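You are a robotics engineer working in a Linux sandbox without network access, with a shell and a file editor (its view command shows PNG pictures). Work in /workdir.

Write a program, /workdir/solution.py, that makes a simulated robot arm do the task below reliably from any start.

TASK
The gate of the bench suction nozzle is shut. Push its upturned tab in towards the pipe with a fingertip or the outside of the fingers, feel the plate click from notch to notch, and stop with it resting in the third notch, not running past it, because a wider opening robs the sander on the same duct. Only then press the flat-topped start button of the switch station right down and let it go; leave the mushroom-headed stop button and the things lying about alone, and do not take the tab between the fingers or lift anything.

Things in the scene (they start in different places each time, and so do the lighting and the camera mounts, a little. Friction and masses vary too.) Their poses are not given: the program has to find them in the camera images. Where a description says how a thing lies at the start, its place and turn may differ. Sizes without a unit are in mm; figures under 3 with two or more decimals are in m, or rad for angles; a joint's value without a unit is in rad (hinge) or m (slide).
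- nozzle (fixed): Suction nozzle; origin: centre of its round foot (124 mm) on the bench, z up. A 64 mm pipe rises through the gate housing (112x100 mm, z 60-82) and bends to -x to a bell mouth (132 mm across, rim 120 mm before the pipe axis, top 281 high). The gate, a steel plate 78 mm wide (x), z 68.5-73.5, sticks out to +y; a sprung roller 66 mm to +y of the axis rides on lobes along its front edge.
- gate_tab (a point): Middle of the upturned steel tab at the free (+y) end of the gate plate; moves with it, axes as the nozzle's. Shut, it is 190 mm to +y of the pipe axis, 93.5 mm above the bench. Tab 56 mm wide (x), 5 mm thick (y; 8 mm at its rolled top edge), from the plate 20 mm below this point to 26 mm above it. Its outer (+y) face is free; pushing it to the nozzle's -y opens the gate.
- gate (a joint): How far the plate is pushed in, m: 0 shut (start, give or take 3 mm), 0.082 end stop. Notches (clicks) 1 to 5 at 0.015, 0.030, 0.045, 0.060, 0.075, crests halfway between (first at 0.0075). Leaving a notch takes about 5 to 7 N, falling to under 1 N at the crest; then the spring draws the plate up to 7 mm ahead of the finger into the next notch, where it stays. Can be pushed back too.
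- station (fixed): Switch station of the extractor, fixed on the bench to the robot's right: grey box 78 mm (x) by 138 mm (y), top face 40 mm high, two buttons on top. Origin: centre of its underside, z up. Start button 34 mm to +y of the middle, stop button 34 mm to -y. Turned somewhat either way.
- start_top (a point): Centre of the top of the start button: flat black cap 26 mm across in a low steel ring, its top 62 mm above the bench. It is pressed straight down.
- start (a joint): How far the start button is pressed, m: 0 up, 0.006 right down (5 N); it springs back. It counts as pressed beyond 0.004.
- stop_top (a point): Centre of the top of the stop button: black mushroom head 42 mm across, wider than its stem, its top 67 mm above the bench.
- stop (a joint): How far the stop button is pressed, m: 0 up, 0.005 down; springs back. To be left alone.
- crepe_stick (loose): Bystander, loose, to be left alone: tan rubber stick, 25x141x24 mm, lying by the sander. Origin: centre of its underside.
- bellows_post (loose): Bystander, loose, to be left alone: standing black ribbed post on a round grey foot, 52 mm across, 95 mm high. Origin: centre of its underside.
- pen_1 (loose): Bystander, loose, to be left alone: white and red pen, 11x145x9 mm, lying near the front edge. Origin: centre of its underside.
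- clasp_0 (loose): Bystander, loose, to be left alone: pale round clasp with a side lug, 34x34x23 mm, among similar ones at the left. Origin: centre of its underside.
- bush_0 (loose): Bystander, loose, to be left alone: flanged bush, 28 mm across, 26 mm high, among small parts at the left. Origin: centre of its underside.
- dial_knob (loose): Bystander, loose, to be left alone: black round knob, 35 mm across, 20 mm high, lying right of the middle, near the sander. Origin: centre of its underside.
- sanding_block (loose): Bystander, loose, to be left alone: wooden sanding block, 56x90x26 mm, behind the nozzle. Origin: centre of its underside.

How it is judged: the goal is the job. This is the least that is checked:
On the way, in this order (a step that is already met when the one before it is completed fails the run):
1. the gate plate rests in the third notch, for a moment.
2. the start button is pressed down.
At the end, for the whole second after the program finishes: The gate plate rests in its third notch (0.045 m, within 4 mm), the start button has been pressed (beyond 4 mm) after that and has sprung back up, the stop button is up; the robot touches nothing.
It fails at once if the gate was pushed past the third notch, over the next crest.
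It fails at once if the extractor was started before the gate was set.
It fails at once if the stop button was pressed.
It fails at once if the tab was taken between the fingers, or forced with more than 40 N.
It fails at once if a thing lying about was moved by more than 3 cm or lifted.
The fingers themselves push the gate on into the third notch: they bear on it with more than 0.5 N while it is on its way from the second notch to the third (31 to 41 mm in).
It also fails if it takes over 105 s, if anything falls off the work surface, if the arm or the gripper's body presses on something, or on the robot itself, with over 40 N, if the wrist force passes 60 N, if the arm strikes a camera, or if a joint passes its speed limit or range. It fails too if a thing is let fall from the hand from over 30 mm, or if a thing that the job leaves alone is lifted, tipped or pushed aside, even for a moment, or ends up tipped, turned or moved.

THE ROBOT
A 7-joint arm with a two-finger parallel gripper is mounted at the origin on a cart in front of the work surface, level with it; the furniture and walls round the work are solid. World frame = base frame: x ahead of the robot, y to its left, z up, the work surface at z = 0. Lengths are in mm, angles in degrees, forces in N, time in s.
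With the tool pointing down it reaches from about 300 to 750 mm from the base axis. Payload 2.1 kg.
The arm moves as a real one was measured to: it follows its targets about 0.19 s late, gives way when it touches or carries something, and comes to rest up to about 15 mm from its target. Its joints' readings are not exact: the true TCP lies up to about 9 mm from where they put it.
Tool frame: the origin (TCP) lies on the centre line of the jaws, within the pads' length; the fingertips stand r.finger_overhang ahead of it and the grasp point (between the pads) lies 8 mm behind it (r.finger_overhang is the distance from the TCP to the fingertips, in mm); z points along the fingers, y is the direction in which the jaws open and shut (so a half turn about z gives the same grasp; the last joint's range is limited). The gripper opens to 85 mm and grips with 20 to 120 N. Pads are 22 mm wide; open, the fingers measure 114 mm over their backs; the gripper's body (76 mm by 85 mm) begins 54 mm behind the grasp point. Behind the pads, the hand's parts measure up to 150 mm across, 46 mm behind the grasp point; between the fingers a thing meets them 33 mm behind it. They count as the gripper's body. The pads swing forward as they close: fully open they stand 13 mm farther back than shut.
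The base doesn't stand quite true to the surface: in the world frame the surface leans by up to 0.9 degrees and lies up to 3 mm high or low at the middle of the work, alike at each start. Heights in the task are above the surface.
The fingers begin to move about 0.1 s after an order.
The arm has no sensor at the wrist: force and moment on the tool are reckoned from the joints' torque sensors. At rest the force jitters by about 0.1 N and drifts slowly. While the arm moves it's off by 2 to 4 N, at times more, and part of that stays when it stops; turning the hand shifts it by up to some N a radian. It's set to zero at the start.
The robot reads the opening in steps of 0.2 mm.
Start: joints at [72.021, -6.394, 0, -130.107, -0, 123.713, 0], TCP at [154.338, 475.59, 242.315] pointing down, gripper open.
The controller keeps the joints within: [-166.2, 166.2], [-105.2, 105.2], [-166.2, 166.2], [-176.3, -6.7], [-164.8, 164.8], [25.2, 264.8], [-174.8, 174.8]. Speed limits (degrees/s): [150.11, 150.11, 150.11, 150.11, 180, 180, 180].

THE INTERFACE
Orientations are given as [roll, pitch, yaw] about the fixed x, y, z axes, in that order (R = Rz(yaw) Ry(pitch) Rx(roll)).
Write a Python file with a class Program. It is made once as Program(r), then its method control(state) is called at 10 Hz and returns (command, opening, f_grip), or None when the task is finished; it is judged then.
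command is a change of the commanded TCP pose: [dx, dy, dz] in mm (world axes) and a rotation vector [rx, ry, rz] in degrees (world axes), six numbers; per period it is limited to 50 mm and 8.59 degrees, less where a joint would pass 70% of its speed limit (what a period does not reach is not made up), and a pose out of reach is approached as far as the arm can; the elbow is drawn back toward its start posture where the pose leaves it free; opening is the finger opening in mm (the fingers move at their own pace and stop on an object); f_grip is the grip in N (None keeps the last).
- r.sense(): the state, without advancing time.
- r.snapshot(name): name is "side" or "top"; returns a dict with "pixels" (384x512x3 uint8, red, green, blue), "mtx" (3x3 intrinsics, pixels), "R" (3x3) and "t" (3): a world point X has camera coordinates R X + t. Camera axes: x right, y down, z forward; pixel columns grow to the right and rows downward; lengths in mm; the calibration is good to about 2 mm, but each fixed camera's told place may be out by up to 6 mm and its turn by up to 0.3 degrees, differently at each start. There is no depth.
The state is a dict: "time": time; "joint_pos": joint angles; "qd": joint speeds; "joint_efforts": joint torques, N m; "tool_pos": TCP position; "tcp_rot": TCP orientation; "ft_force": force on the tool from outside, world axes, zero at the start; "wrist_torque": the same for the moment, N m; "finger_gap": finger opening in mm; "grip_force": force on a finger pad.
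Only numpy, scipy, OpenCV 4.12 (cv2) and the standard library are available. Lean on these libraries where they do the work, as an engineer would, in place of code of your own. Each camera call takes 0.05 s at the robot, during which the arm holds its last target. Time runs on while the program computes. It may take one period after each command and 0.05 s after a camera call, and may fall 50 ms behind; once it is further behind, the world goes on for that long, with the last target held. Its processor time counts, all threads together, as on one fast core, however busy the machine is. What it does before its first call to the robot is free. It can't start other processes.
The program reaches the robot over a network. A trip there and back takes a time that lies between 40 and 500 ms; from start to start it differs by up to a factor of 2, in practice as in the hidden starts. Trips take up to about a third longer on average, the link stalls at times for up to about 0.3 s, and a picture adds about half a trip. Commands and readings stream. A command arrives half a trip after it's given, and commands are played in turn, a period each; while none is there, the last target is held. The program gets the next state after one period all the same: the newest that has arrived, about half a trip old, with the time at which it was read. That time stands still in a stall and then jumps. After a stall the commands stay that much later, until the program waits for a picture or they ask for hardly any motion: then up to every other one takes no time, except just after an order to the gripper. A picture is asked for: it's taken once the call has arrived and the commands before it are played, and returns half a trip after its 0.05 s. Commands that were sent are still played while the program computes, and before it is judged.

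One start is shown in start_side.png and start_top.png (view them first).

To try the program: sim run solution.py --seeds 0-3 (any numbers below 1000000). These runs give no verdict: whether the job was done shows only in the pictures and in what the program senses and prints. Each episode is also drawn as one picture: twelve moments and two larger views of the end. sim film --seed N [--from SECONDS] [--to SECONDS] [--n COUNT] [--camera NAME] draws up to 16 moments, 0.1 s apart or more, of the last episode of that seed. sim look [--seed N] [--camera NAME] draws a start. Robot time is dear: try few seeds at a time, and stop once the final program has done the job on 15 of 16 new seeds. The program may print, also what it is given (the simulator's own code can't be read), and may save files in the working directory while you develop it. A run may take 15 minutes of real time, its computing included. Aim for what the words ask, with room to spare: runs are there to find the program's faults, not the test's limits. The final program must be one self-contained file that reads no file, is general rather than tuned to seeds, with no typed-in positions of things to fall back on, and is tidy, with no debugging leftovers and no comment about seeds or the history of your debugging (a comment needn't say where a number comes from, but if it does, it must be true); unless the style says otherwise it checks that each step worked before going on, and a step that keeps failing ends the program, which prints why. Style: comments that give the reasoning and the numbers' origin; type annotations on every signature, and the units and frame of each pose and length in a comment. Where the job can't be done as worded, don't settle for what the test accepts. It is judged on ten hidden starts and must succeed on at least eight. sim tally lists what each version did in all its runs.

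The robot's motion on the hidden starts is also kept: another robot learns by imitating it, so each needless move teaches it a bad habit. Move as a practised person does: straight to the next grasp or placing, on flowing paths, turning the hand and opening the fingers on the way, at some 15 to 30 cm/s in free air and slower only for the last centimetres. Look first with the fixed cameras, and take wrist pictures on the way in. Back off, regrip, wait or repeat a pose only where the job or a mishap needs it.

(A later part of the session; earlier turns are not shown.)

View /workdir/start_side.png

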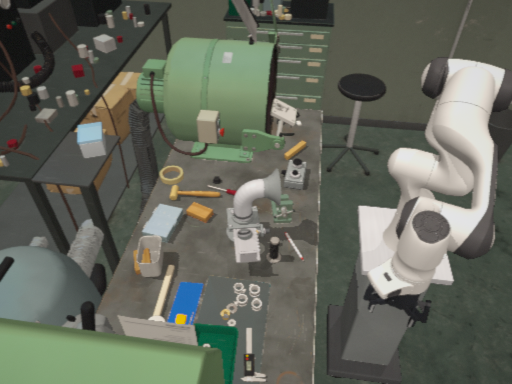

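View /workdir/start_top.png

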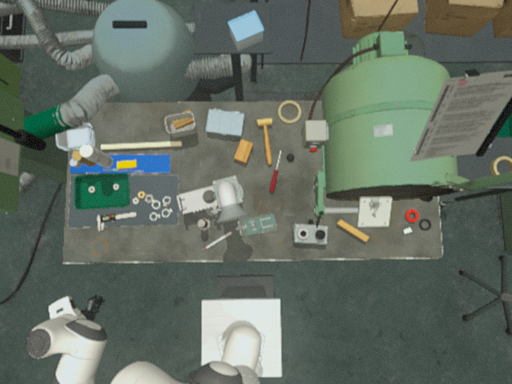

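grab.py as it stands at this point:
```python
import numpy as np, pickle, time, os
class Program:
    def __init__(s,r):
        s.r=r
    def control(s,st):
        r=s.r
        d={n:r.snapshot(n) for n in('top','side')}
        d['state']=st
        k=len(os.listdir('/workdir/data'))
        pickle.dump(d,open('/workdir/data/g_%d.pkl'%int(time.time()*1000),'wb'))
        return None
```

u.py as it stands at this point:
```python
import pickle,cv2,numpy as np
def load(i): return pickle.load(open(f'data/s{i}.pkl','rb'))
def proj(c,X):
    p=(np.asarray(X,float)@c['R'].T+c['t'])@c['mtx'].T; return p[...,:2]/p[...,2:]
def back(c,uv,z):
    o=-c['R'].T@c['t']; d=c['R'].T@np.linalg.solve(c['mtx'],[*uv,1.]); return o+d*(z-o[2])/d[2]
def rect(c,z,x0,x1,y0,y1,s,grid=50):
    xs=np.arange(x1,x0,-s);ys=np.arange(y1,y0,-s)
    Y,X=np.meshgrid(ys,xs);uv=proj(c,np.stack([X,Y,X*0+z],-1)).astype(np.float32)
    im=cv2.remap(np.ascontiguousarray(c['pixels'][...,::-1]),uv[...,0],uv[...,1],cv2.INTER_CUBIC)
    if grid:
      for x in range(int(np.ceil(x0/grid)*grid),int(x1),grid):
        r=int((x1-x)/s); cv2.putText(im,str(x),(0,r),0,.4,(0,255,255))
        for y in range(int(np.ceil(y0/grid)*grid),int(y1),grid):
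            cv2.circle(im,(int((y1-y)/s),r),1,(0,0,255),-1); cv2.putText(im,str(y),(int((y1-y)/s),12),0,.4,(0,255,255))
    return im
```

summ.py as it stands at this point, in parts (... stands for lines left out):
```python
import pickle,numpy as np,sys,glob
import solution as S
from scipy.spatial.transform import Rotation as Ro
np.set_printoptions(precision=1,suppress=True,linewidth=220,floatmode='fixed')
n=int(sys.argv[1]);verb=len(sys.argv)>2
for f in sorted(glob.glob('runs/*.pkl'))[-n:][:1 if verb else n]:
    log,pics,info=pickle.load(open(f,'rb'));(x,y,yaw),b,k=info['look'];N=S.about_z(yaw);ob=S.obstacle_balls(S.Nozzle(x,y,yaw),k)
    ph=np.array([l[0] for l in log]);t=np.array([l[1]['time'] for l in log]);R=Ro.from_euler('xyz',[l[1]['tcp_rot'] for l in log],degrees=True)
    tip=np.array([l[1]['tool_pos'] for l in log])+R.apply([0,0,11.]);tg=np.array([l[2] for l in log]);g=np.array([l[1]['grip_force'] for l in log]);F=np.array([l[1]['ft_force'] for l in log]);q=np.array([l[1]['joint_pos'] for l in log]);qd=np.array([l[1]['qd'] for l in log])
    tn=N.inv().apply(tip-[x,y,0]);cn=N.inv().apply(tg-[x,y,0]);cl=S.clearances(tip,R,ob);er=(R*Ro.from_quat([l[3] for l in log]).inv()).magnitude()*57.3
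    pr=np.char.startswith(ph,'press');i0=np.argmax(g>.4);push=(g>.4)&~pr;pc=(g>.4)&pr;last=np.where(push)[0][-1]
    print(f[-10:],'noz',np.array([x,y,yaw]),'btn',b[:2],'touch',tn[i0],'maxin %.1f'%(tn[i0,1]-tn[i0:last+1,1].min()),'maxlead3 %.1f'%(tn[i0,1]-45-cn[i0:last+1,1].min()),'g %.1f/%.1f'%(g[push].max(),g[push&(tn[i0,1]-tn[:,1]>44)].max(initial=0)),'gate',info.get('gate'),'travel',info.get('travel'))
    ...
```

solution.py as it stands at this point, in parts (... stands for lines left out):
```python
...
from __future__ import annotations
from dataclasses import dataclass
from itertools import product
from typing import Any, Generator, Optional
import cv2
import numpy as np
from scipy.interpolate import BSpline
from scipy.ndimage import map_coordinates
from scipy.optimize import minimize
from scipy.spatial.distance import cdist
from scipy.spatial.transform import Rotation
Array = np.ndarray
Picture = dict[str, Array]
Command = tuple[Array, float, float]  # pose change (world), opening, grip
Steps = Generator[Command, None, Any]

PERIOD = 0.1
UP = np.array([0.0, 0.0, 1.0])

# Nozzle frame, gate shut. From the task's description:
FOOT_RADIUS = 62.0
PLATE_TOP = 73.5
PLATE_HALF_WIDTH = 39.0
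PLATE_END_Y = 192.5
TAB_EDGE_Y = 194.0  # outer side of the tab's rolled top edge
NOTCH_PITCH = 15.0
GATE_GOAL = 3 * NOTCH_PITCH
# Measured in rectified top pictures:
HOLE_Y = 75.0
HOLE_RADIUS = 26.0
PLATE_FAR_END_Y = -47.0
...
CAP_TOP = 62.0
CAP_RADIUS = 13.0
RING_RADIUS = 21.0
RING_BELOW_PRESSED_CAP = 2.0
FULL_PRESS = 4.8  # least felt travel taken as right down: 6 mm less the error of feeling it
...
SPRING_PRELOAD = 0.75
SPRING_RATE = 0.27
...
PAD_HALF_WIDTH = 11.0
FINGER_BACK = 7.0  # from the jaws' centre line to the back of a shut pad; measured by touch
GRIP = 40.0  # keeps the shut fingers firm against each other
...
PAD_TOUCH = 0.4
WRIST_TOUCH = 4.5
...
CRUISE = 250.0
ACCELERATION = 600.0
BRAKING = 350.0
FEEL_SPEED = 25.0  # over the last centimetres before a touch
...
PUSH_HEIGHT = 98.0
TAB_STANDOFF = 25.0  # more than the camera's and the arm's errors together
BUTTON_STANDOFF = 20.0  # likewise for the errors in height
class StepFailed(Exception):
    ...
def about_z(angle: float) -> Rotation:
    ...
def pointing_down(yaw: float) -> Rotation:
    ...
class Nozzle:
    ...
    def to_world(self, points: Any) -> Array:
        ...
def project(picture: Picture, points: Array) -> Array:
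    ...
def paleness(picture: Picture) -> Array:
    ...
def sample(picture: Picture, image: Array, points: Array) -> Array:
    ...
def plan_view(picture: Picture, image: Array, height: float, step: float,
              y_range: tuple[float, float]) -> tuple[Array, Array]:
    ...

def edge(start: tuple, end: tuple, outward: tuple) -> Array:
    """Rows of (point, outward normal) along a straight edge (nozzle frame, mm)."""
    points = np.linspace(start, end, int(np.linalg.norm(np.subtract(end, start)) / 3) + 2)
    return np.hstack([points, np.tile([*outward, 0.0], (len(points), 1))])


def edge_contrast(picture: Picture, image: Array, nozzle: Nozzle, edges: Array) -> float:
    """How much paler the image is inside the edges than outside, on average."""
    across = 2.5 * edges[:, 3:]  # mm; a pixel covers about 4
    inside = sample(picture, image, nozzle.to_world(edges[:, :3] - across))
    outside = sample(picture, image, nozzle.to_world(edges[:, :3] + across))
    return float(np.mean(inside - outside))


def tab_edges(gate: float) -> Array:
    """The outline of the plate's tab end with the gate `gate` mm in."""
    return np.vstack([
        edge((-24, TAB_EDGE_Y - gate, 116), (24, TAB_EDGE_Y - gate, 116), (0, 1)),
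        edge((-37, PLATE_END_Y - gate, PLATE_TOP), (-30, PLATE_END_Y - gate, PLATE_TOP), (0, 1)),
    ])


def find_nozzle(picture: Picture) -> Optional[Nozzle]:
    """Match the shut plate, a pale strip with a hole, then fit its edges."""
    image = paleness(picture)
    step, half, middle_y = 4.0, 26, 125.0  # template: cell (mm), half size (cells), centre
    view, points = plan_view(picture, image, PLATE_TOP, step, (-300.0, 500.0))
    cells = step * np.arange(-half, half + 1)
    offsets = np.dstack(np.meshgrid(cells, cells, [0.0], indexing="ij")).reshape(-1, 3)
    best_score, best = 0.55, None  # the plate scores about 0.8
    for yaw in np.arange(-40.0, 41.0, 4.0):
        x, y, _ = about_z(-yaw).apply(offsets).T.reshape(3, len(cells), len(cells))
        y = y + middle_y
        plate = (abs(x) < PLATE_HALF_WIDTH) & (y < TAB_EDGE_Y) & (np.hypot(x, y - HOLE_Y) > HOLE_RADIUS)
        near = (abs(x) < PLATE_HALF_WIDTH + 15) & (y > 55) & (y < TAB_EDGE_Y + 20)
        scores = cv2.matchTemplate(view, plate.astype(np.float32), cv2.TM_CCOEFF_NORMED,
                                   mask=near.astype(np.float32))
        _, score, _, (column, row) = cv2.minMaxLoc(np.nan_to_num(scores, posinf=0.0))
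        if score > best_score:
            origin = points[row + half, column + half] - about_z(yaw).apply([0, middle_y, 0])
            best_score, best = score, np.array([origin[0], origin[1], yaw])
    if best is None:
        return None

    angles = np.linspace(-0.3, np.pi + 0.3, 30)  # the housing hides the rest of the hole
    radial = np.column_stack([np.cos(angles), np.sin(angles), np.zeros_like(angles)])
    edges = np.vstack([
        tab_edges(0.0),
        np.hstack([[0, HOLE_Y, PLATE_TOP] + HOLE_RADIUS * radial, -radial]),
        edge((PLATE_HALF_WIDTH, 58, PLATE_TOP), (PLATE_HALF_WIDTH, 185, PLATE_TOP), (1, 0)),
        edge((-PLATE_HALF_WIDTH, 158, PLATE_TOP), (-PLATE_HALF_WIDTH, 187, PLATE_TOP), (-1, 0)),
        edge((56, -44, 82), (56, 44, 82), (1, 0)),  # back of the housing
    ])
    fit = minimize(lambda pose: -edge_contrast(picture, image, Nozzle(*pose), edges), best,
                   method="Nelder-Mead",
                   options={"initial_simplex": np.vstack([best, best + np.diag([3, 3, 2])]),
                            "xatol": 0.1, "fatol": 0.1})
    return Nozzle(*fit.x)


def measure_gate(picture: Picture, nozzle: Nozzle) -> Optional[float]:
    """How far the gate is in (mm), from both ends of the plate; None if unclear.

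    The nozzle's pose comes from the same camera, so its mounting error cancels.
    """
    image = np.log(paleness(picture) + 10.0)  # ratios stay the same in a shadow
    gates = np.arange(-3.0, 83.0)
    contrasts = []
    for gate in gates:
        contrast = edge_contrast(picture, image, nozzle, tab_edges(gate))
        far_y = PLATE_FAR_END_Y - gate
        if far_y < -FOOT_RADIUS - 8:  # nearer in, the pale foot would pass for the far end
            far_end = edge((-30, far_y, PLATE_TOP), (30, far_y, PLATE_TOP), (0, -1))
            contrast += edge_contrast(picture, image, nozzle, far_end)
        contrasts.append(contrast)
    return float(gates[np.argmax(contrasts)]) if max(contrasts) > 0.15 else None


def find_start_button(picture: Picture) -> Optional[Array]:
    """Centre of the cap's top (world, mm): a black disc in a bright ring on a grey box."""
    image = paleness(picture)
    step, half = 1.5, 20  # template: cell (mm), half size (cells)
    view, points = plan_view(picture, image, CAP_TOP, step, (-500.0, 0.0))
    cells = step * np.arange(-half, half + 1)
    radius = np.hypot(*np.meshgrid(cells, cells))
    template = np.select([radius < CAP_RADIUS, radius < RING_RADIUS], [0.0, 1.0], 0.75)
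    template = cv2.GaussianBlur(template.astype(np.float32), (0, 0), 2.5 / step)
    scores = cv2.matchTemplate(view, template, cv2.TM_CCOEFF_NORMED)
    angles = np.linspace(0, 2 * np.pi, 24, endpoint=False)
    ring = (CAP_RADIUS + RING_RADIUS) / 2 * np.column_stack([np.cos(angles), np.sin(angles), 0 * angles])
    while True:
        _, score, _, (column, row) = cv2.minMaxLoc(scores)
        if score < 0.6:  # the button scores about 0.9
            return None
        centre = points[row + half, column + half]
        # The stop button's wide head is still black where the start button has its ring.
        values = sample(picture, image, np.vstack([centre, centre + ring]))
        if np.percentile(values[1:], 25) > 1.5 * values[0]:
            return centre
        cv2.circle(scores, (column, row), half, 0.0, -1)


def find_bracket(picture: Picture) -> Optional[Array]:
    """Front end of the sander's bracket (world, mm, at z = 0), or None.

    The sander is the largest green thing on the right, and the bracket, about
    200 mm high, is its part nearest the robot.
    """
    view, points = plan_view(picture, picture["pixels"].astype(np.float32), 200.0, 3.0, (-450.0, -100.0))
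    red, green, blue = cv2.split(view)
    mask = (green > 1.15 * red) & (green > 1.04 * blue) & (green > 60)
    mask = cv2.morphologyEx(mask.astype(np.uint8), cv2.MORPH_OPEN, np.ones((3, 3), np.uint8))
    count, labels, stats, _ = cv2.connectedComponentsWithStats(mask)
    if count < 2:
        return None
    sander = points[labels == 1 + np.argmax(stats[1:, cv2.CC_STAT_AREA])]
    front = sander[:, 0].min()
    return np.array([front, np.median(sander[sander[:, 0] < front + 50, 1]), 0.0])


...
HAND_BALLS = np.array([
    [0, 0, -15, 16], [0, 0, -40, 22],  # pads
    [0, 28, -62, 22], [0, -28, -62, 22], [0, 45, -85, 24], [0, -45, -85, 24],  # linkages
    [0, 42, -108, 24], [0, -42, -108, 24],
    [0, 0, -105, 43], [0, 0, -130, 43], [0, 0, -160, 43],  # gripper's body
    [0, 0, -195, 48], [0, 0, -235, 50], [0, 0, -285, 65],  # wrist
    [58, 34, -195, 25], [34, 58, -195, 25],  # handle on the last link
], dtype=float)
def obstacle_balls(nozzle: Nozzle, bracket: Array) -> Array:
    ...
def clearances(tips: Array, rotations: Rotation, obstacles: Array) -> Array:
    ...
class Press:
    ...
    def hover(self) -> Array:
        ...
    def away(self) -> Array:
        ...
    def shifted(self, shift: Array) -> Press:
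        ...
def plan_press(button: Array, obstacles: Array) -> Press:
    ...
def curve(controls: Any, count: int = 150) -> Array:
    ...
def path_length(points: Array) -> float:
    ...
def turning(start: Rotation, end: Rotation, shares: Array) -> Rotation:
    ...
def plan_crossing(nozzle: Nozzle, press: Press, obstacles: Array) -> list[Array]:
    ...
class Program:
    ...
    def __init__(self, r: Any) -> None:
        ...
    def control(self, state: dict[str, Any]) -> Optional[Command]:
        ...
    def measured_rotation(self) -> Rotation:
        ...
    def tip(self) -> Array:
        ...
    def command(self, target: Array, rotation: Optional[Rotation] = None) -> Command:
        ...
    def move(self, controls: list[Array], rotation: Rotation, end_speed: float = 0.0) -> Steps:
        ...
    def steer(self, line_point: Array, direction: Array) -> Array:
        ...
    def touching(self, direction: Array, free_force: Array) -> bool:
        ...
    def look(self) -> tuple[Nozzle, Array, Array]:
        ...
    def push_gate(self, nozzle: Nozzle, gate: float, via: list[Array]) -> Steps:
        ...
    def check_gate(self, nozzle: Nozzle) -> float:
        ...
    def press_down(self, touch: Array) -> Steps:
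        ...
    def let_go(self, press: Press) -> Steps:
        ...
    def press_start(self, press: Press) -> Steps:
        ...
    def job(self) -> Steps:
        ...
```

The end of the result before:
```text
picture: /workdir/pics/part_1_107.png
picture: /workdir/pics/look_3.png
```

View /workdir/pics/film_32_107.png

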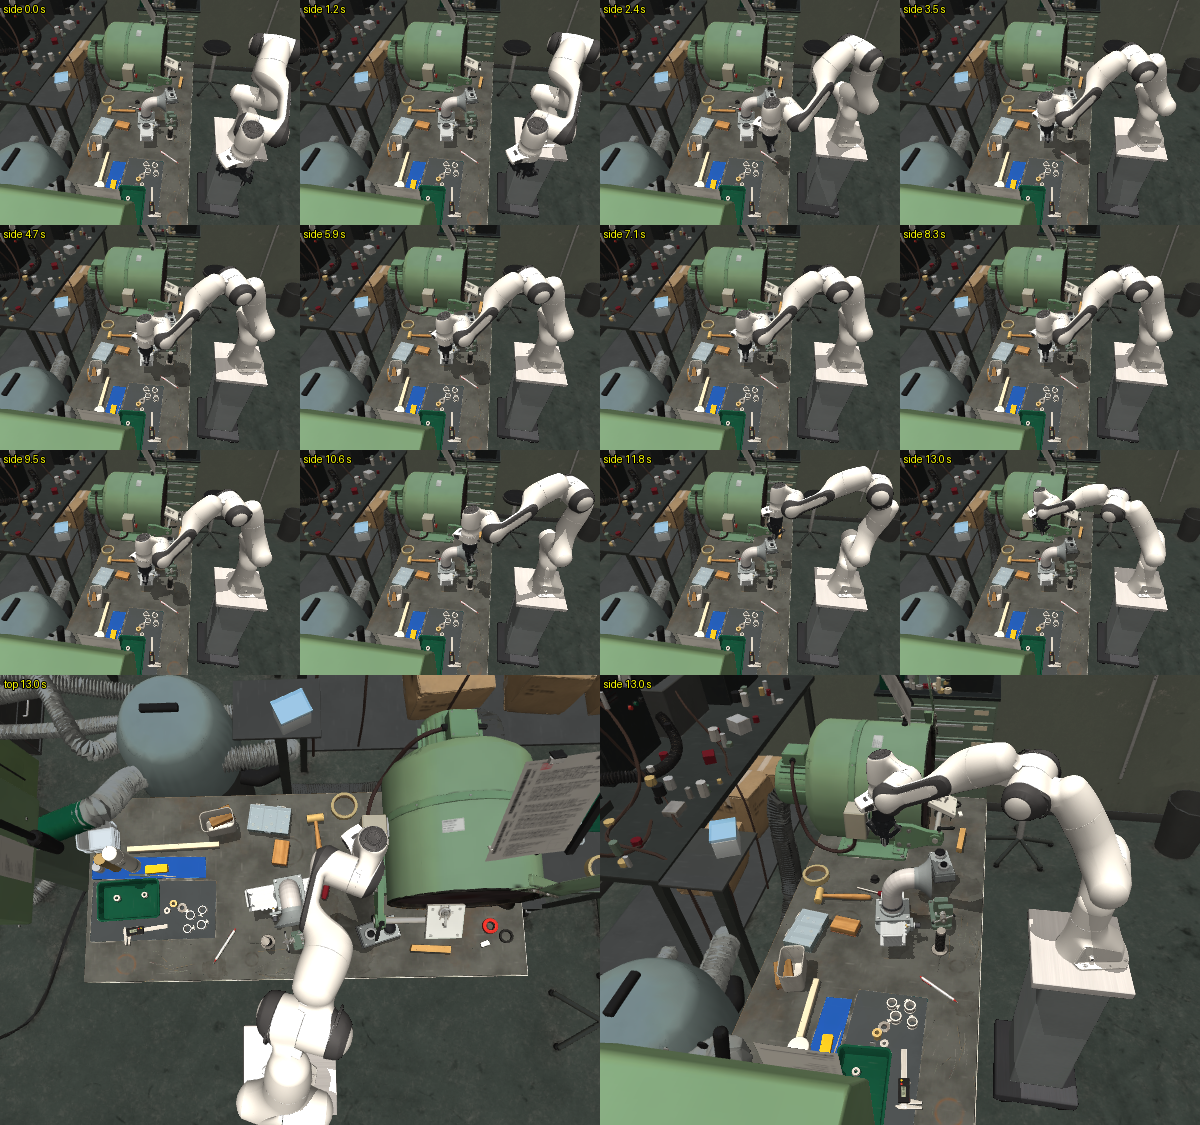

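```bash
cd /workdir; rm -f data/g_*; sim run grab.py --seeds 107 | grep ran; mv data/g_*.pkl data/s14.pkl; python3 -c "
from u import *
import solution as S
d=load(14);c=d['top'];print(S.find_start_button(c))
cv2.imwrite('z1.png',np.hstack([rect(d[n],62,350,820,-450,-50,.5) for n in ('top','side')]))
"
```

View /workdir/z1.png

```text
seed 107: ran (2.06 s)
[ 753.  -306.5   62. ]
```

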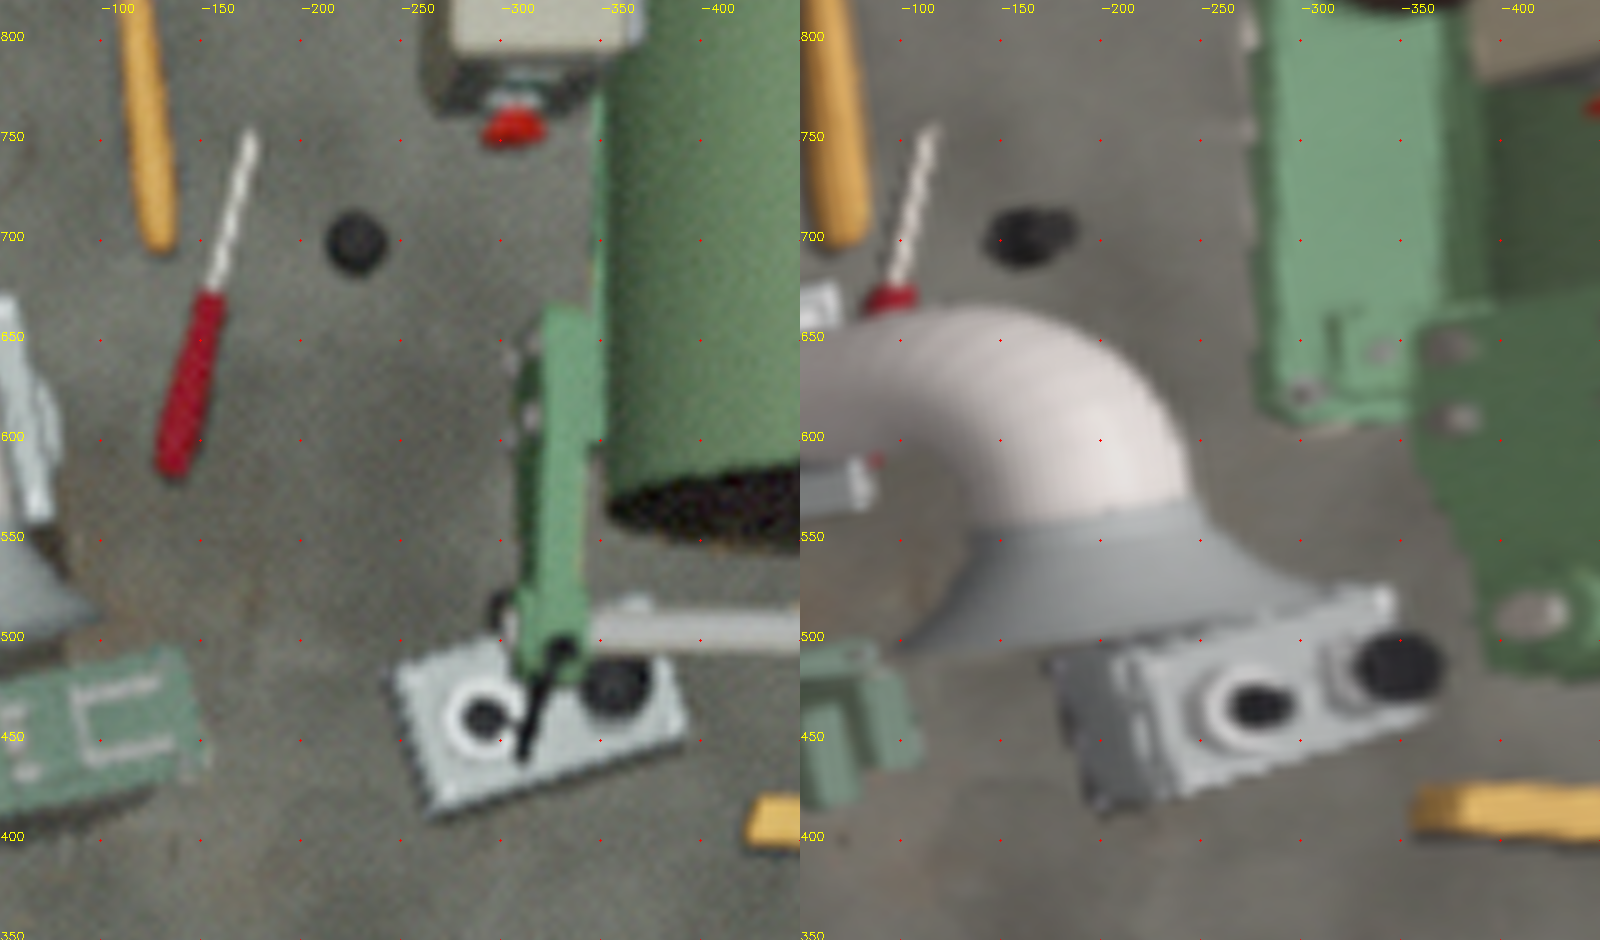

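```bash
cd /workdir; mkdir -p looks; time (for s in $(seq 200 319); do p=$(sim look --seed $s --camera top | awk '{print $2}'); mv $p looks/$s.png; done); python3 -c "
from u import *
print(cv2.imread('looks/200.png').shape)
import solution as S
ims=[]
for i in (3,4,6,7,12,10):
  d=load(i);k=S.find_bracket(d['top']);c=d['side']
  X,Z=np.meshgrid(np.arange(700,400,-.5),np.arange(280,80,-.5));uv=proj(c,np.stack([X,X*0+k[1]+4,Z],-1)).astype(np.float32)
  im=cv2.remap(np.ascontiguousarray(c['pixels'][...,::-1]),uv,None,cv2.INTER_CUBIC)
  for x in range(400,700,20):
    for z in range(100,280,20): cv2.circle(im,((700-x)*2,(280-z)*2),2 if x%100==0 and z%100==0 else 1,(0,0,255),-1)
  cv2.putText(im,str(k),(5,20),0,.6,(0,255,255));ims.append(im)
cv2.imwrite('z1.png',np.vstack([np.hstack(ims[:3]),np.hstack(ims[3:])]))
"
```

View /workdir/z1.png

```text
(384, 512, 3)

real	5m20.256s
user	0m3.111s
sys	0m0.796s
```

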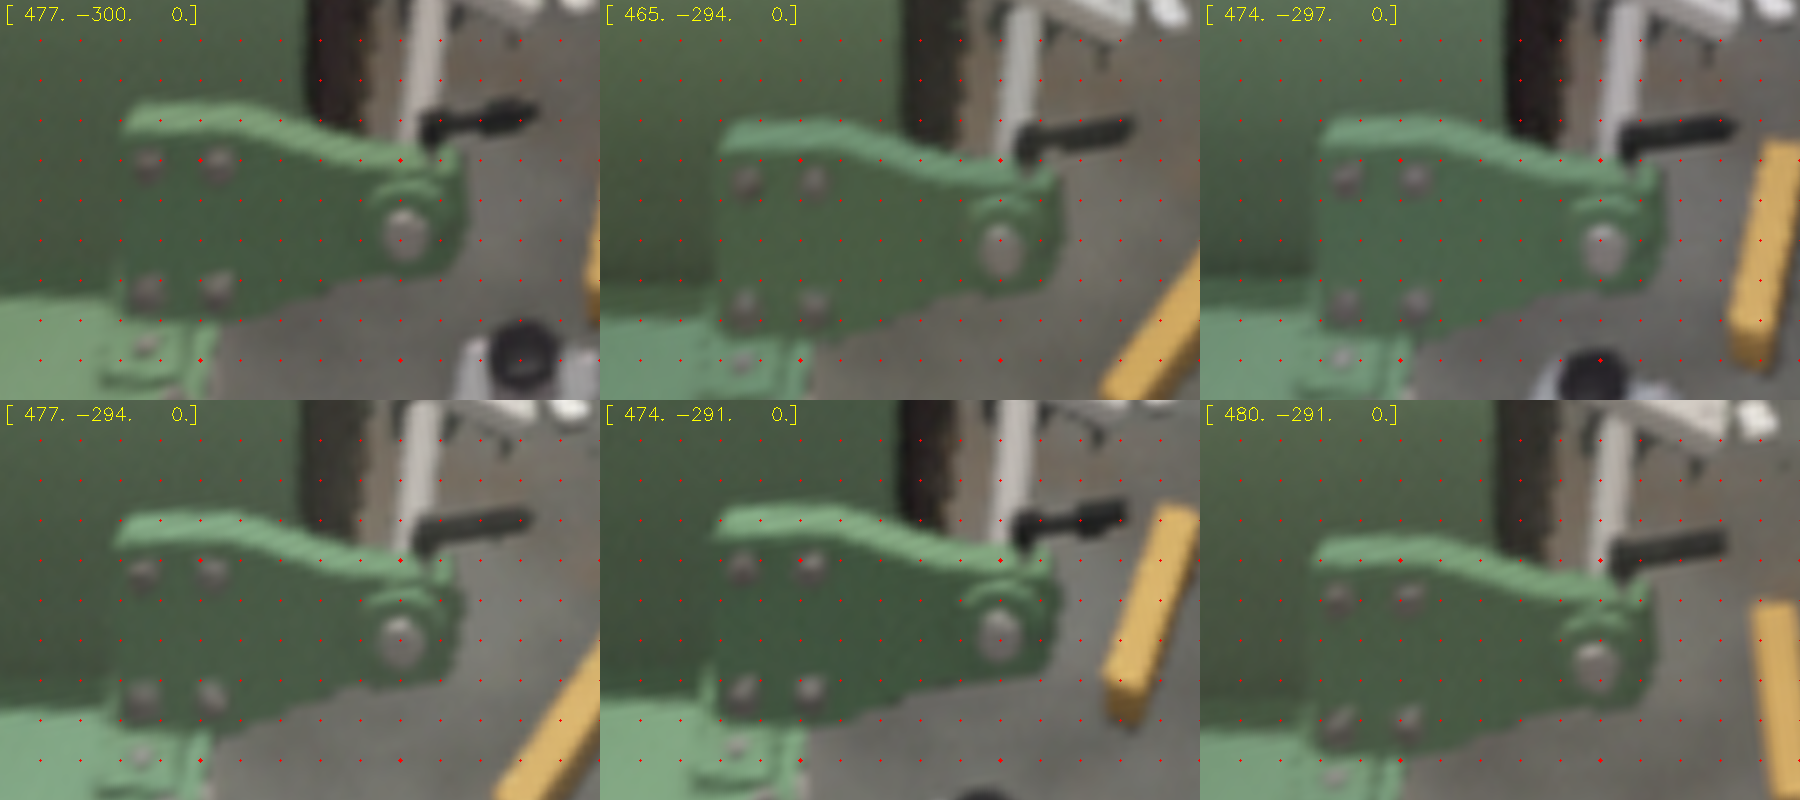

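```bash
cd /workdir; cat > reg.py <<'E'
from u import *
import solution as S,glob
ref=load(6)['top'];sift=cv2.SIFT_create(contrastThreshold=.02);m=np.zeros((384,512),np.uint8);m[85:275,50:455]=255
g=lambda p:cv2.resize(cv2.cvtColor(p,cv2.COLOR_RGB2GRAY),None,fx=2,fy=2,interpolation=cv2.INTER_CUBIC)
m=cv2.resize(m,None,fx=2,fy=2);k0,d0=sift.detectAndCompute(g(ref['pixels']),m);out={}
for f in sorted(glob.glob('looks/*.png')):
    p=np.ascontiguousarray(cv2.imread(f)[...,::-1]);k,d=sift.detectAndCompute(g(p),m)
    M=[a for a,b in cv2.BFMatcher().knnMatch(d0,d,k=2) if a.distance<.8*b.distance]
    A,inl=cv2.estimateAffine2D(np.float32([k0[a.queryIdx].pt for a in M])/2,np.float32([k[a.trainIdx].pt for a in M])/2,ransacReprojThreshold=1.5)
    out[int(f[6:9])]=dict(pixels=p,mtx=np.vstack([A,[0,0,1]])@ref['mtx'],R=ref['R'],t=ref['t'])
for i in range(15): out[i]=load(i)['top']
pickle.dump(out,open('looks.pkl','wb'))
E
python3 reg.py; cat > surv.py <<'E'
from u import *
import solution as S
np.set_printoptions(precision=0,suppress=True,linewidth=200)
L=pickle.load(open('looks.pkl','rb'));rows=[]
for s,c in L.items():
    n,b,k=S.find_nozzle(c),S.find_start_button(c),S.find_bracket(c)
    if n is None or b is None or k is None: print('MISSING',s,n,b,k); b=np.array([480,-299,62.]) if b is None else b
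    rows.append([s,n.x,n.y,n.yaw,*b[:2],*k[:2],S.measure_gate(c,n) if S.measure_gate(c,n) is not None else -99])
A=np.array(rows);np.save('surv.npy',A);print(A.min(0),A.max(0),A.std(0),sep='\n');print('odd',A[(A[:,4]>560)|(abs(A[:,8])>3)])
A=A[np.argsort(A[:,5]-A[:,7])];ims=[]
for r in A:
    im=rect(L[int(r[0])],62,400,570,-380,-160,1.5 ,0);cv2.circle(im,(int((-160-r[5])/1.5),int((570-r[4])/1.5)),2,(0,0,255),-1);cv2.putText(im,'%d'%r[0],(2,10),0,.35,(0,255,255));ims.append(im)
ims+=[ims[0]*0]*(-len(ims)%12)
cv2.imwrite('z1.png',np.vstack([np.hstack(ims[i:i+12]) for i in range(0,len(ims),12)]))
print(A[:14])
E
python3 surv.py
```

View /workdir/z1.png

```text
MISSING 239 Nozzle(x=np.float64(631.8619294992894), y=np.float64(-33.167768102426805), yaw=np.float64(-3.114127232290984)) None [ 477. -297.    0.]
MISSING 294 Nozzle(x=np.float64(603.1594991413742), y=np.float64(-12.448481689680783), yaw=np.float64(-5.8098941789902865)) None [ 477. -297.    0.]
[   0.  554.  -36.  -11.  394. -308.  465. -303.   -2.]
[ 319.  664.  114.   17.  756. -194.  480. -285.   82.]
[86. 22. 31.  8. 54. 24.  3.  3. 16.]
odd [[ 204.  638.  -11.   -9.  504. -250.  471. -300.   74.]
 [ 210.  634.   -3.   -8.  514. -210.  477. -300.   82.]
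 [ 217.  612.   59.   15.  488. -246.  474. -297.   16.]
 [ 220.  574.   13.    3.  753. -308.  474. -297.   -1.]
 [ 223.  616.  -28.   -2.  756. -302.  471. -300.   -2.]
 [ 225.  632.   -0.   -5.  507. -221.  474. -297.   82.]
 [ 239.  632.  -33.   -3.  480. -299.  477. -297.   51.]
 [ 246.  612.   39.   10.  516. -215.  474. -297.   16.]
 [ 247.  621.  -14.    5.  754. -305.  471. -300.   -1.]
 [ 267.  616.  -34.  -11.  478. -260.  474. -297.   43.]
 [ 270.  570.   83.   -3.  429. -222.  474. -300.   16.]
 [ 288.  590.   67.   -3.  394. -232.  477. -297.   16.]
 [ 289.  623.  -10.   -6.  514. -226.  477. -297.   72.]
 [ 301.  647.    4.   15.  567. -204.  474. -297.   -1.]
 [ 303.  602.   45.   -3.  514. -221.  474. -297.   16.]
 [ 312.  622.  -32.   -9.  484. -224.  471. -300.   49.]
 [ 319.  617.  -34.    0.  468. -244.  474. -297.   47.]
 [  14.  607.  -18.   10.  753. -306.  471. -303.   -1.]]
[[ 220.  574.   13.    3.  753. -308.  474. -297.   -1.]
 [ 247.  621.  -14.    5.  754. -305.  471. -300.   -1.]
 [  14.  607.  -18.   10.  753. -306.  471. -303.   -1.]
 [ 239.  632.  -33.   -3.  480. -299.  477. -297.   51.]
 [ 294.  603.  -12.   -6.  480. -299.  477. -297.   -1.]
 [ 223.  616.  -28.   -2.  756. -302.  471. -300.   -2.]
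 [ 279.  598.   17.   -6.  490. -284.  468. -300.   -1.]
 [ 202.  597.  -34.    9.  462. -280.  477. -297.    0.]
 [ 281.  638.    2.    2.  513. -278.  474. -297.   -2.]
 [ 310.  597.   32.    8.  450. -280.  471. -300.   -1.]
 [ 300.  601.  -26.    0.  464. -275.  477. -297.    0.]
 [   3.  624.   -4.    7.  450. -276.  477. -300.   -1.]
 [ 314.  615.  -26.    4.  484. -276.  474. -300.   -2.]
 [ 305.  617.  -11.    4.  444. -275.  474. -300.   -1.]]
```

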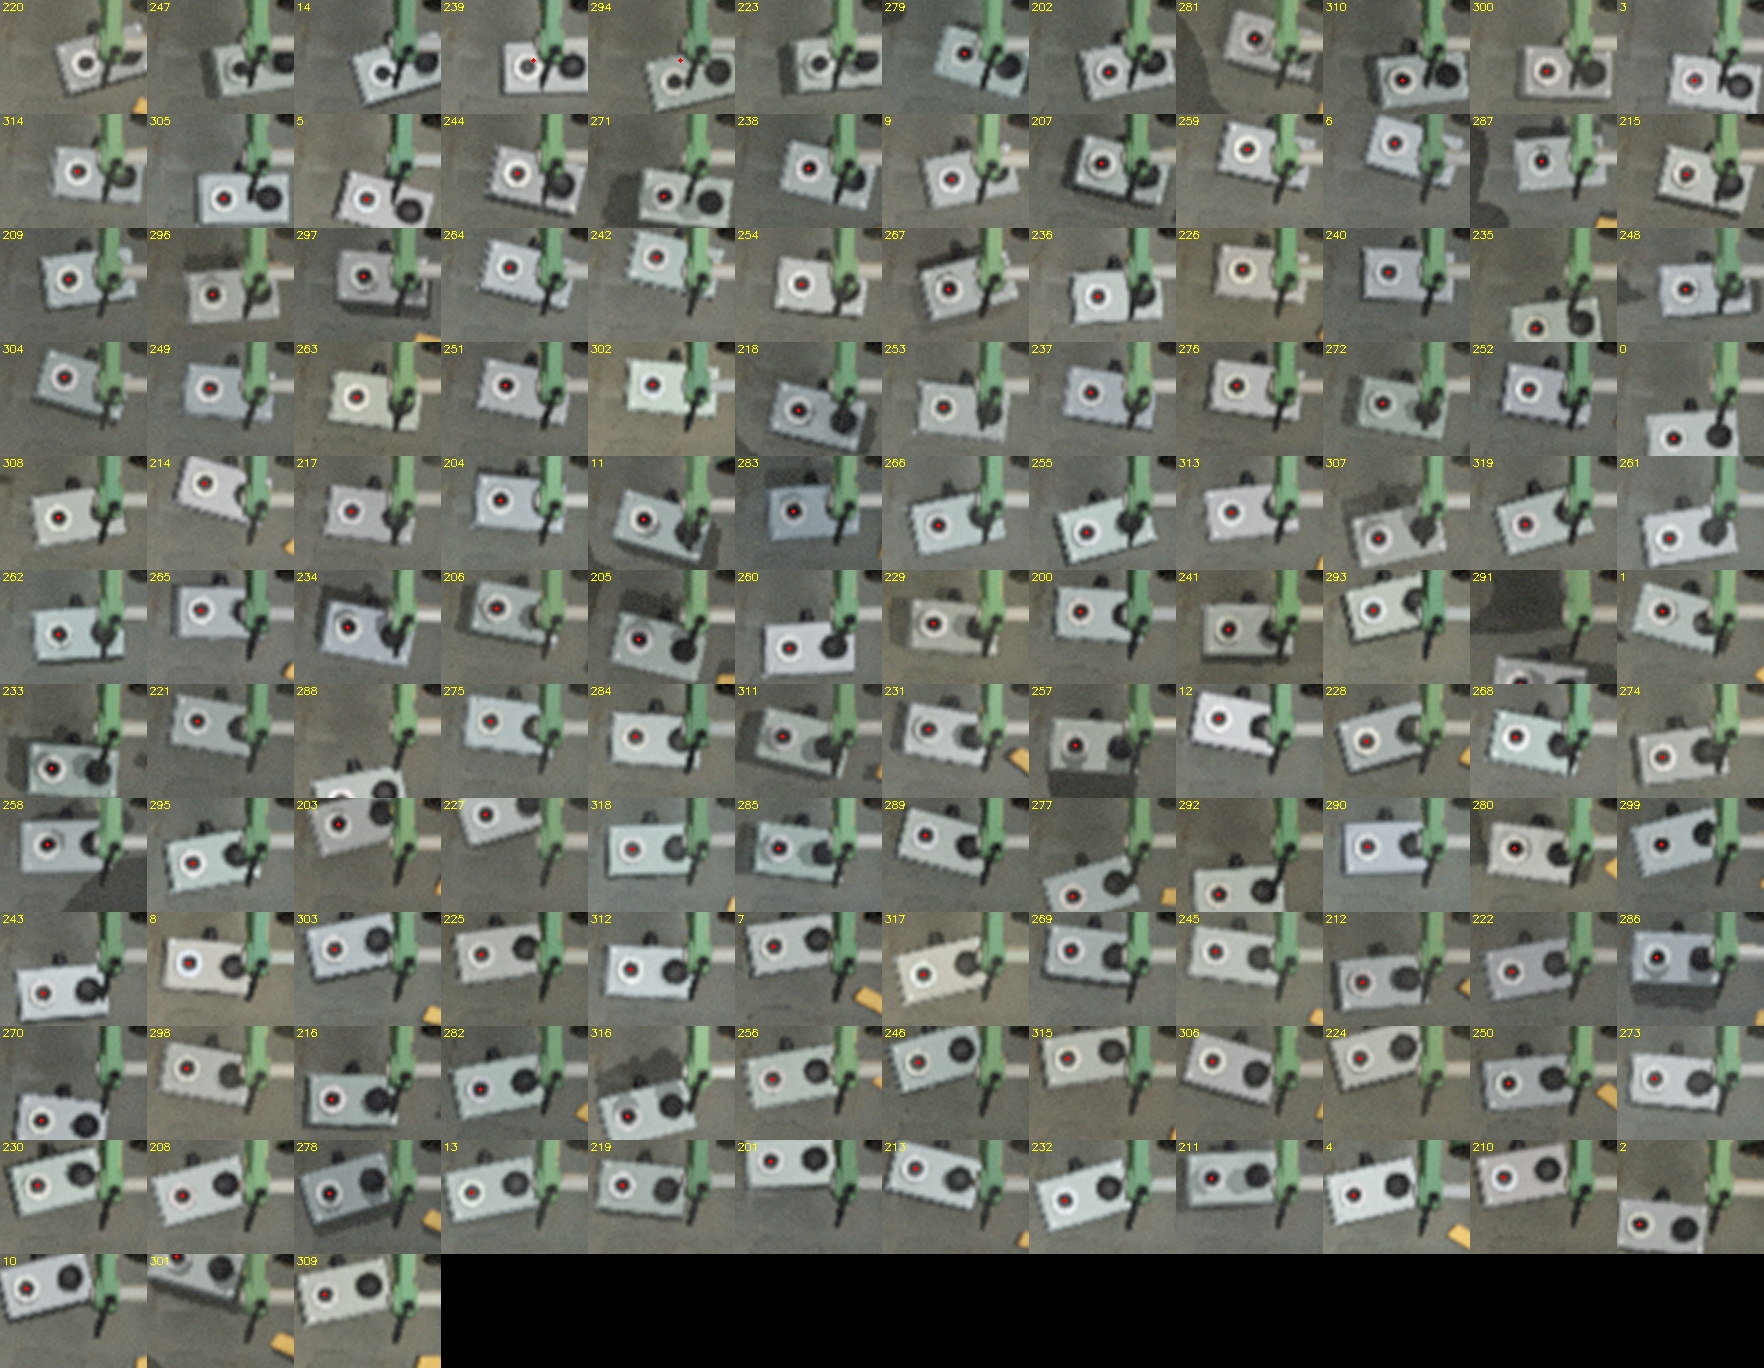

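```bash
cd /workdir; python3 - <<'E'
s=open('solution.py').read()
def rep(a,b):
    global s
    assert s.count(a)==1,a
    s=s.replace(a,b)
a=s.index("def edge_contrast");b=s.index("def tab_edges")
s=s[:a]+'''def edge_contrast(picture: Picture, image: Array, nozzle: Nozzle, edges: Array) -> Array:
    """How much paler the image is inside than outside, at each edge point."""
    across = 2.5 * edges[:, 3:]  # mm; a pixel covers about 4
    inside = sample(picture, image, nozzle.to_world(edges[:, :3] - across))
    outside = sample(picture, image, nozzle.to_world(edges[:, :3] + across))
    return inside - outside


def level_directions(angles: Array) -> Array:
    """Level unit vectors at these angles (degrees) from the x axis."""
    return np.column_stack([np.cos(np.radians(angles)), np.sin(np.radians(angles)), np.zeros(len(angles))])


def hole_edges(gate: float) -> Array:
    """The part of the plate's hole that shows outside the housing with the gate `gate` mm in."""
    radial = level_directions(np.arange(-18.0, 199.0, 6.0))
    rim = [0.0, HOLE_Y - gate, PLATE_TOP] + HOLE_RADIUS * radial
    return np.hstack([rim, -radial])[rim[:, 1] > HOUSING_HALF_LENGTH + 8]


'''+s[b:]
rep('''    angles = np.linspace(-0.3, np.pi + 0.3, 30)  # the housing hides the rest of the hole
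    radial = np.column_stack([np.cos(angles), np.sin(angles), np.zeros_like(angles)])
''','')
rep("        np.hstack([[0, HOLE_Y, PLATE_TOP] + HOLE_RADIUS * radial, -radial]),\n","        hole_edges(0.0),\n")
rep("Nozzle(*pose), edges), best,","Nozzle(*pose), edges).mean(), best,")
rep("FOOT_RADIUS = 62.0\n","FOOT_RADIUS = 62.0\nHOUSING_HALF_LENGTH = 50.0\n")
a=s.index("def measure_gate");b=s.index("def find_bracket")
s=s[:a]+'''def measure_gate(picture: Picture, nozzle: Nozzle) -> Optional[float]:
    """How far the gate is in (mm), from the plate's ends and its hole; None if unclear.

    The nozzle's pose comes from the same camera, so its mounting error cancels.
    """
    image = np.log(paleness(picture) + 10.0)  # ratios stay the same in a shadow
    gates = np.arange(-3.0, 83.0)
    scores = []
    for gate in gates:
        cues = [tab_edges(gate), hole_edges(gate)]
        far_y = PLATE_FAR_END_Y - gate
        if far_y < -FOOT_RADIUS - 8:  # nearer in, the pale foot would pass for the far end
            cues.append(edge((-30, far_y, PLATE_TOP), (30, far_y, PLATE_TOP), (0, -1)))
        # Each cue counts for at most 1, so that one stark edge of a tool or a
        # shadow cannot outvote the cues' agreement.
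        scores.append(np.mean([np.tanh(edge_contrast(picture, image, nozzle, cue) / 0.3).mean()
                               for cue in cues if len(cue)]))
    return float(gates[np.argmax(scores)]) if max(scores) > 0.35 else None


def find_start_button(picture: Picture) -> Optional[Array]:
    """Centre of the cap's top (world, mm): a black disc in a bright ring on a grey box.

    Only its left (+y) part is matched, as the sander's clamp lever may hide the rest.
    """
    pale = paleness(picture)
    bright = picture["pixels"].max(axis=2).astype(np.float32)  # low on black, but not on red
    step, half = 1.5, 18  # template: cell (mm), half size (cells)
    view, points = plan_view(picture, pale, CAP_TOP, step, (-500.0, 0.0))
    bench = np.median(view)
    cells = step * np.arange(-half, half + 1)
    x, y = np.meshgrid(cells, cells, indexing="ij")
    radius = np.hypot(x, y)
    template = np.select([radius < CAP_RADIUS, radius < RING_RADIUS], [0.0, 1.0], 0.75)
    template = cv2.GaussianBlur(template.astype(np.float32), (0, 0), 2.5 / step)
    visible = (radius <= cells[-1]) & (y > -5)
    scores = cv2.matchTemplate(view, template, cv2.TM_CCOEFF_NORMED, mask=visible.astype(np.float32))
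    scores = np.nan_to_num(scores, posinf=0.0)
    ring = (CAP_RADIUS + RING_RADIUS) / 2 * level_directions(np.linspace(-10.0, 190.0, 21))
    while True:
        _, score, _, (column, row) = cv2.minMaxLoc(scores)
        if score < 0.7:  # the button scores about 0.9
            return None
        centre = points[row + half, column + half]
        # Where the ring should be, the stop button's wide head is still black, and
        # the loose black knob has only the bench.
        ring_level = np.percentile(sample(picture, pale, centre + ring), 25)
        cap_level = sample(picture, bright, centre[None])[0]
        if ring_level > 1.3 * max(bench, cap_level):
            return centre
        cv2.circle(scores, (column, row), half, 0.0, -1)


'''+s[b:]
open('solution.py','w').write(s)
E
python3 surv.py; cat > marg.py <<'E'
from u import *
import solution as S,glob,re
src=open('solution.py').read().replace("if ring_level > 1.3 * max(bench, cap_level):\n            return centre","C.append((score,ring_level/max(bench,cap_level),*centre[:2]))").replace("    return float(gates[np.argmax(scores)]) if","    C.append(np.array(scores))\n    return float(gates[np.argmax(scores)]) if").replace("        return None\n\n    edges","        return None\n    C.append(best_score)\n    edges")
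import types,sys;M=types.ModuleType('M');sys.modules['M']=M;exec(src,M.__dict__)
np.set_printoptions(precision=2,suppress=True,linewidth=200)
L=pickle.load(open('looks.pkl','rb'));T=[];O=[];G=[];NS=[]
def gm(c,n,g):
    M.C=[];r=M.measure_gate(c,n);sc=M.C[0];d=abs(np.arange(-3,83)-g);return r,sc[d<=4].max(),sc[d>7].max()
for s,c in L.items():
    M.C=[];M.find_start_button(c);C=np.array(M.C);b=S.find_start_button(c);ok=np.hypot(*(C[:,2:]-b[:2]).T)<1;T.append([s,*C[ok][0]]);O+=[[s,*r] for r in C[~ok]]
    M.C=[];n=M.find_nozzle(c);NS.append(M.C[0]);G.append([s,*gm(c,n,0)])
T,O,G=np.array(T),np.array(O),np.array(G,float)
print('nozzle score',np.percentile(NS,[0,5,50]));print('true');print(T[np.argsort(T[:,1])[:4]]);print(T[np.argsort(T[:,2])[:4]]);print('other');print(O[np.argsort(-O[:,2])[:6]]);print(O[np.argsort(-O[:,1])[:3]])
print('gate');print(G[np.argsort(G[:,2]-G[:,3])[:5]])
for f in sorted(glob.glob('runs/*.pkl')):
    log,pics,info=pickle.load(open(f,'rb'));print(np.array(gm(pics[-1],M.Nozzle(*info['look'][0]),45)),(S.find_start_button(pics[0])-info['look'][1])[:2])
E
python3 marg.py
```

View /workdir/z1.png

```text
[   0.  554.  -36.  -11.  394. -300.  465. -303.   -1.]
[ 319.  664.  114.   17.  567. -196.  480. -285.    0.]
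[86. 22. 31.  8. 29. 23.  3.  3.  0.]
odd [[ 301.  647.    4.   15.  567. -206.  474. -297.    0.]]
[[ 247.  621.  -14.    5.  466. -300.  471. -300.    0.]
 [ 239.  632.  -33.   -3.  471. -292.  477. -297.   -1.]
 [ 220.  574.   13.    3.  476. -290.  474. -297.   -1.]
 [ 294.  603.  -12.   -6.  448. -290.  477. -297.   -1.]
 [  14.  607.  -18.    9.  460. -293.  471. -303.    0.]
 [ 223.  616.  -28.   -2.  476. -287.  471. -300.    0.]
 [ 202.  597.  -34.    9.  462. -282.  477. -297.    0.]
 [ 279.  598.   17.   -6.  490. -284.  468. -300.   -1.]
 [ 281.  637.    2.    2.  513. -280.  474. -297.    0.]
 [ 310.  597.   32.    8.  450. -281.  471. -300.    0.]
 [ 300.  601.  -26.    0.  464. -276.  477. -297.    0.]
 [   3.  624.   -4.    7.  450. -278.  477. -300.   -1.]
 [ 314.  615.  -26.    4.  484. -278.  474. -300.   -1.]
 [ 271.  613.   10.   -4.  447. -276.  471. -300.    0.]]
nozzle score [0.72 0.77 0.84]
true
[[ 257.      0.87    1.41  478.5  -230.  ]
 [ 311.      0.88    1.44  492.   -233.  ]
 [ 234.      0.88    1.57  486.   -242.  ]
 [ 316.      0.88    1.4   435.   -221.  ]]
[[ 316.      0.88    1.4   435.   -221.  ]
 [ 257.      0.87    1.41  478.5  -230.  ]
 [ 285.      0.89    1.44  495.   -227.  ]
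 [ 311.      0.88    1.44  492.   -233.  ]]
other
[[ 276.      0.74    1.73  490.5  -303.5 ]
 [ 213.      0.86    1.69  510.   -261.5 ]
 [ 270.      0.88    1.62  420.   -276.5 ]
 [ 214.      0.84    1.61  514.5  -299.  ]
 [ 288.      0.85    1.61  406.5  -285.5 ]
 [ 284.      0.85    1.61  487.5  -288.5 ]]
[[ 206.      0.94    0.96  426.   -386.  ]
 [ 272.      0.94    0.99  408.   -380.  ]
 [ 311.      0.94    1.02  438.   -363.5 ]]
gate
[[257.     0.     0.75   0.45]
 [262.    -1.     0.83   0.5 ]
 [220.    -1.     0.85   0.52]
 [212.     0.     0.88   0.53]
 [244.     0.     0.87   0.52]]
[45.    0.85  0.16] [0. 0.]
[45.    0.86  0.21] [ 0.  -1.5]
[44.    0.92  0.33] [ 0.  -1.5]
[45.    0.89  0.27] [ 0.  -1.5]
[42.    0.5   0.34] [ 0.  -1.5]
[45.    0.88  0.5 ] [ 0.  -1.5]
[45.    0.88  0.18] [ 0.  -1.5]
[44.    0.92  0.38] [ 0.  22.5]
[45.    0.86  0.31] [ 0.  24.5]
```

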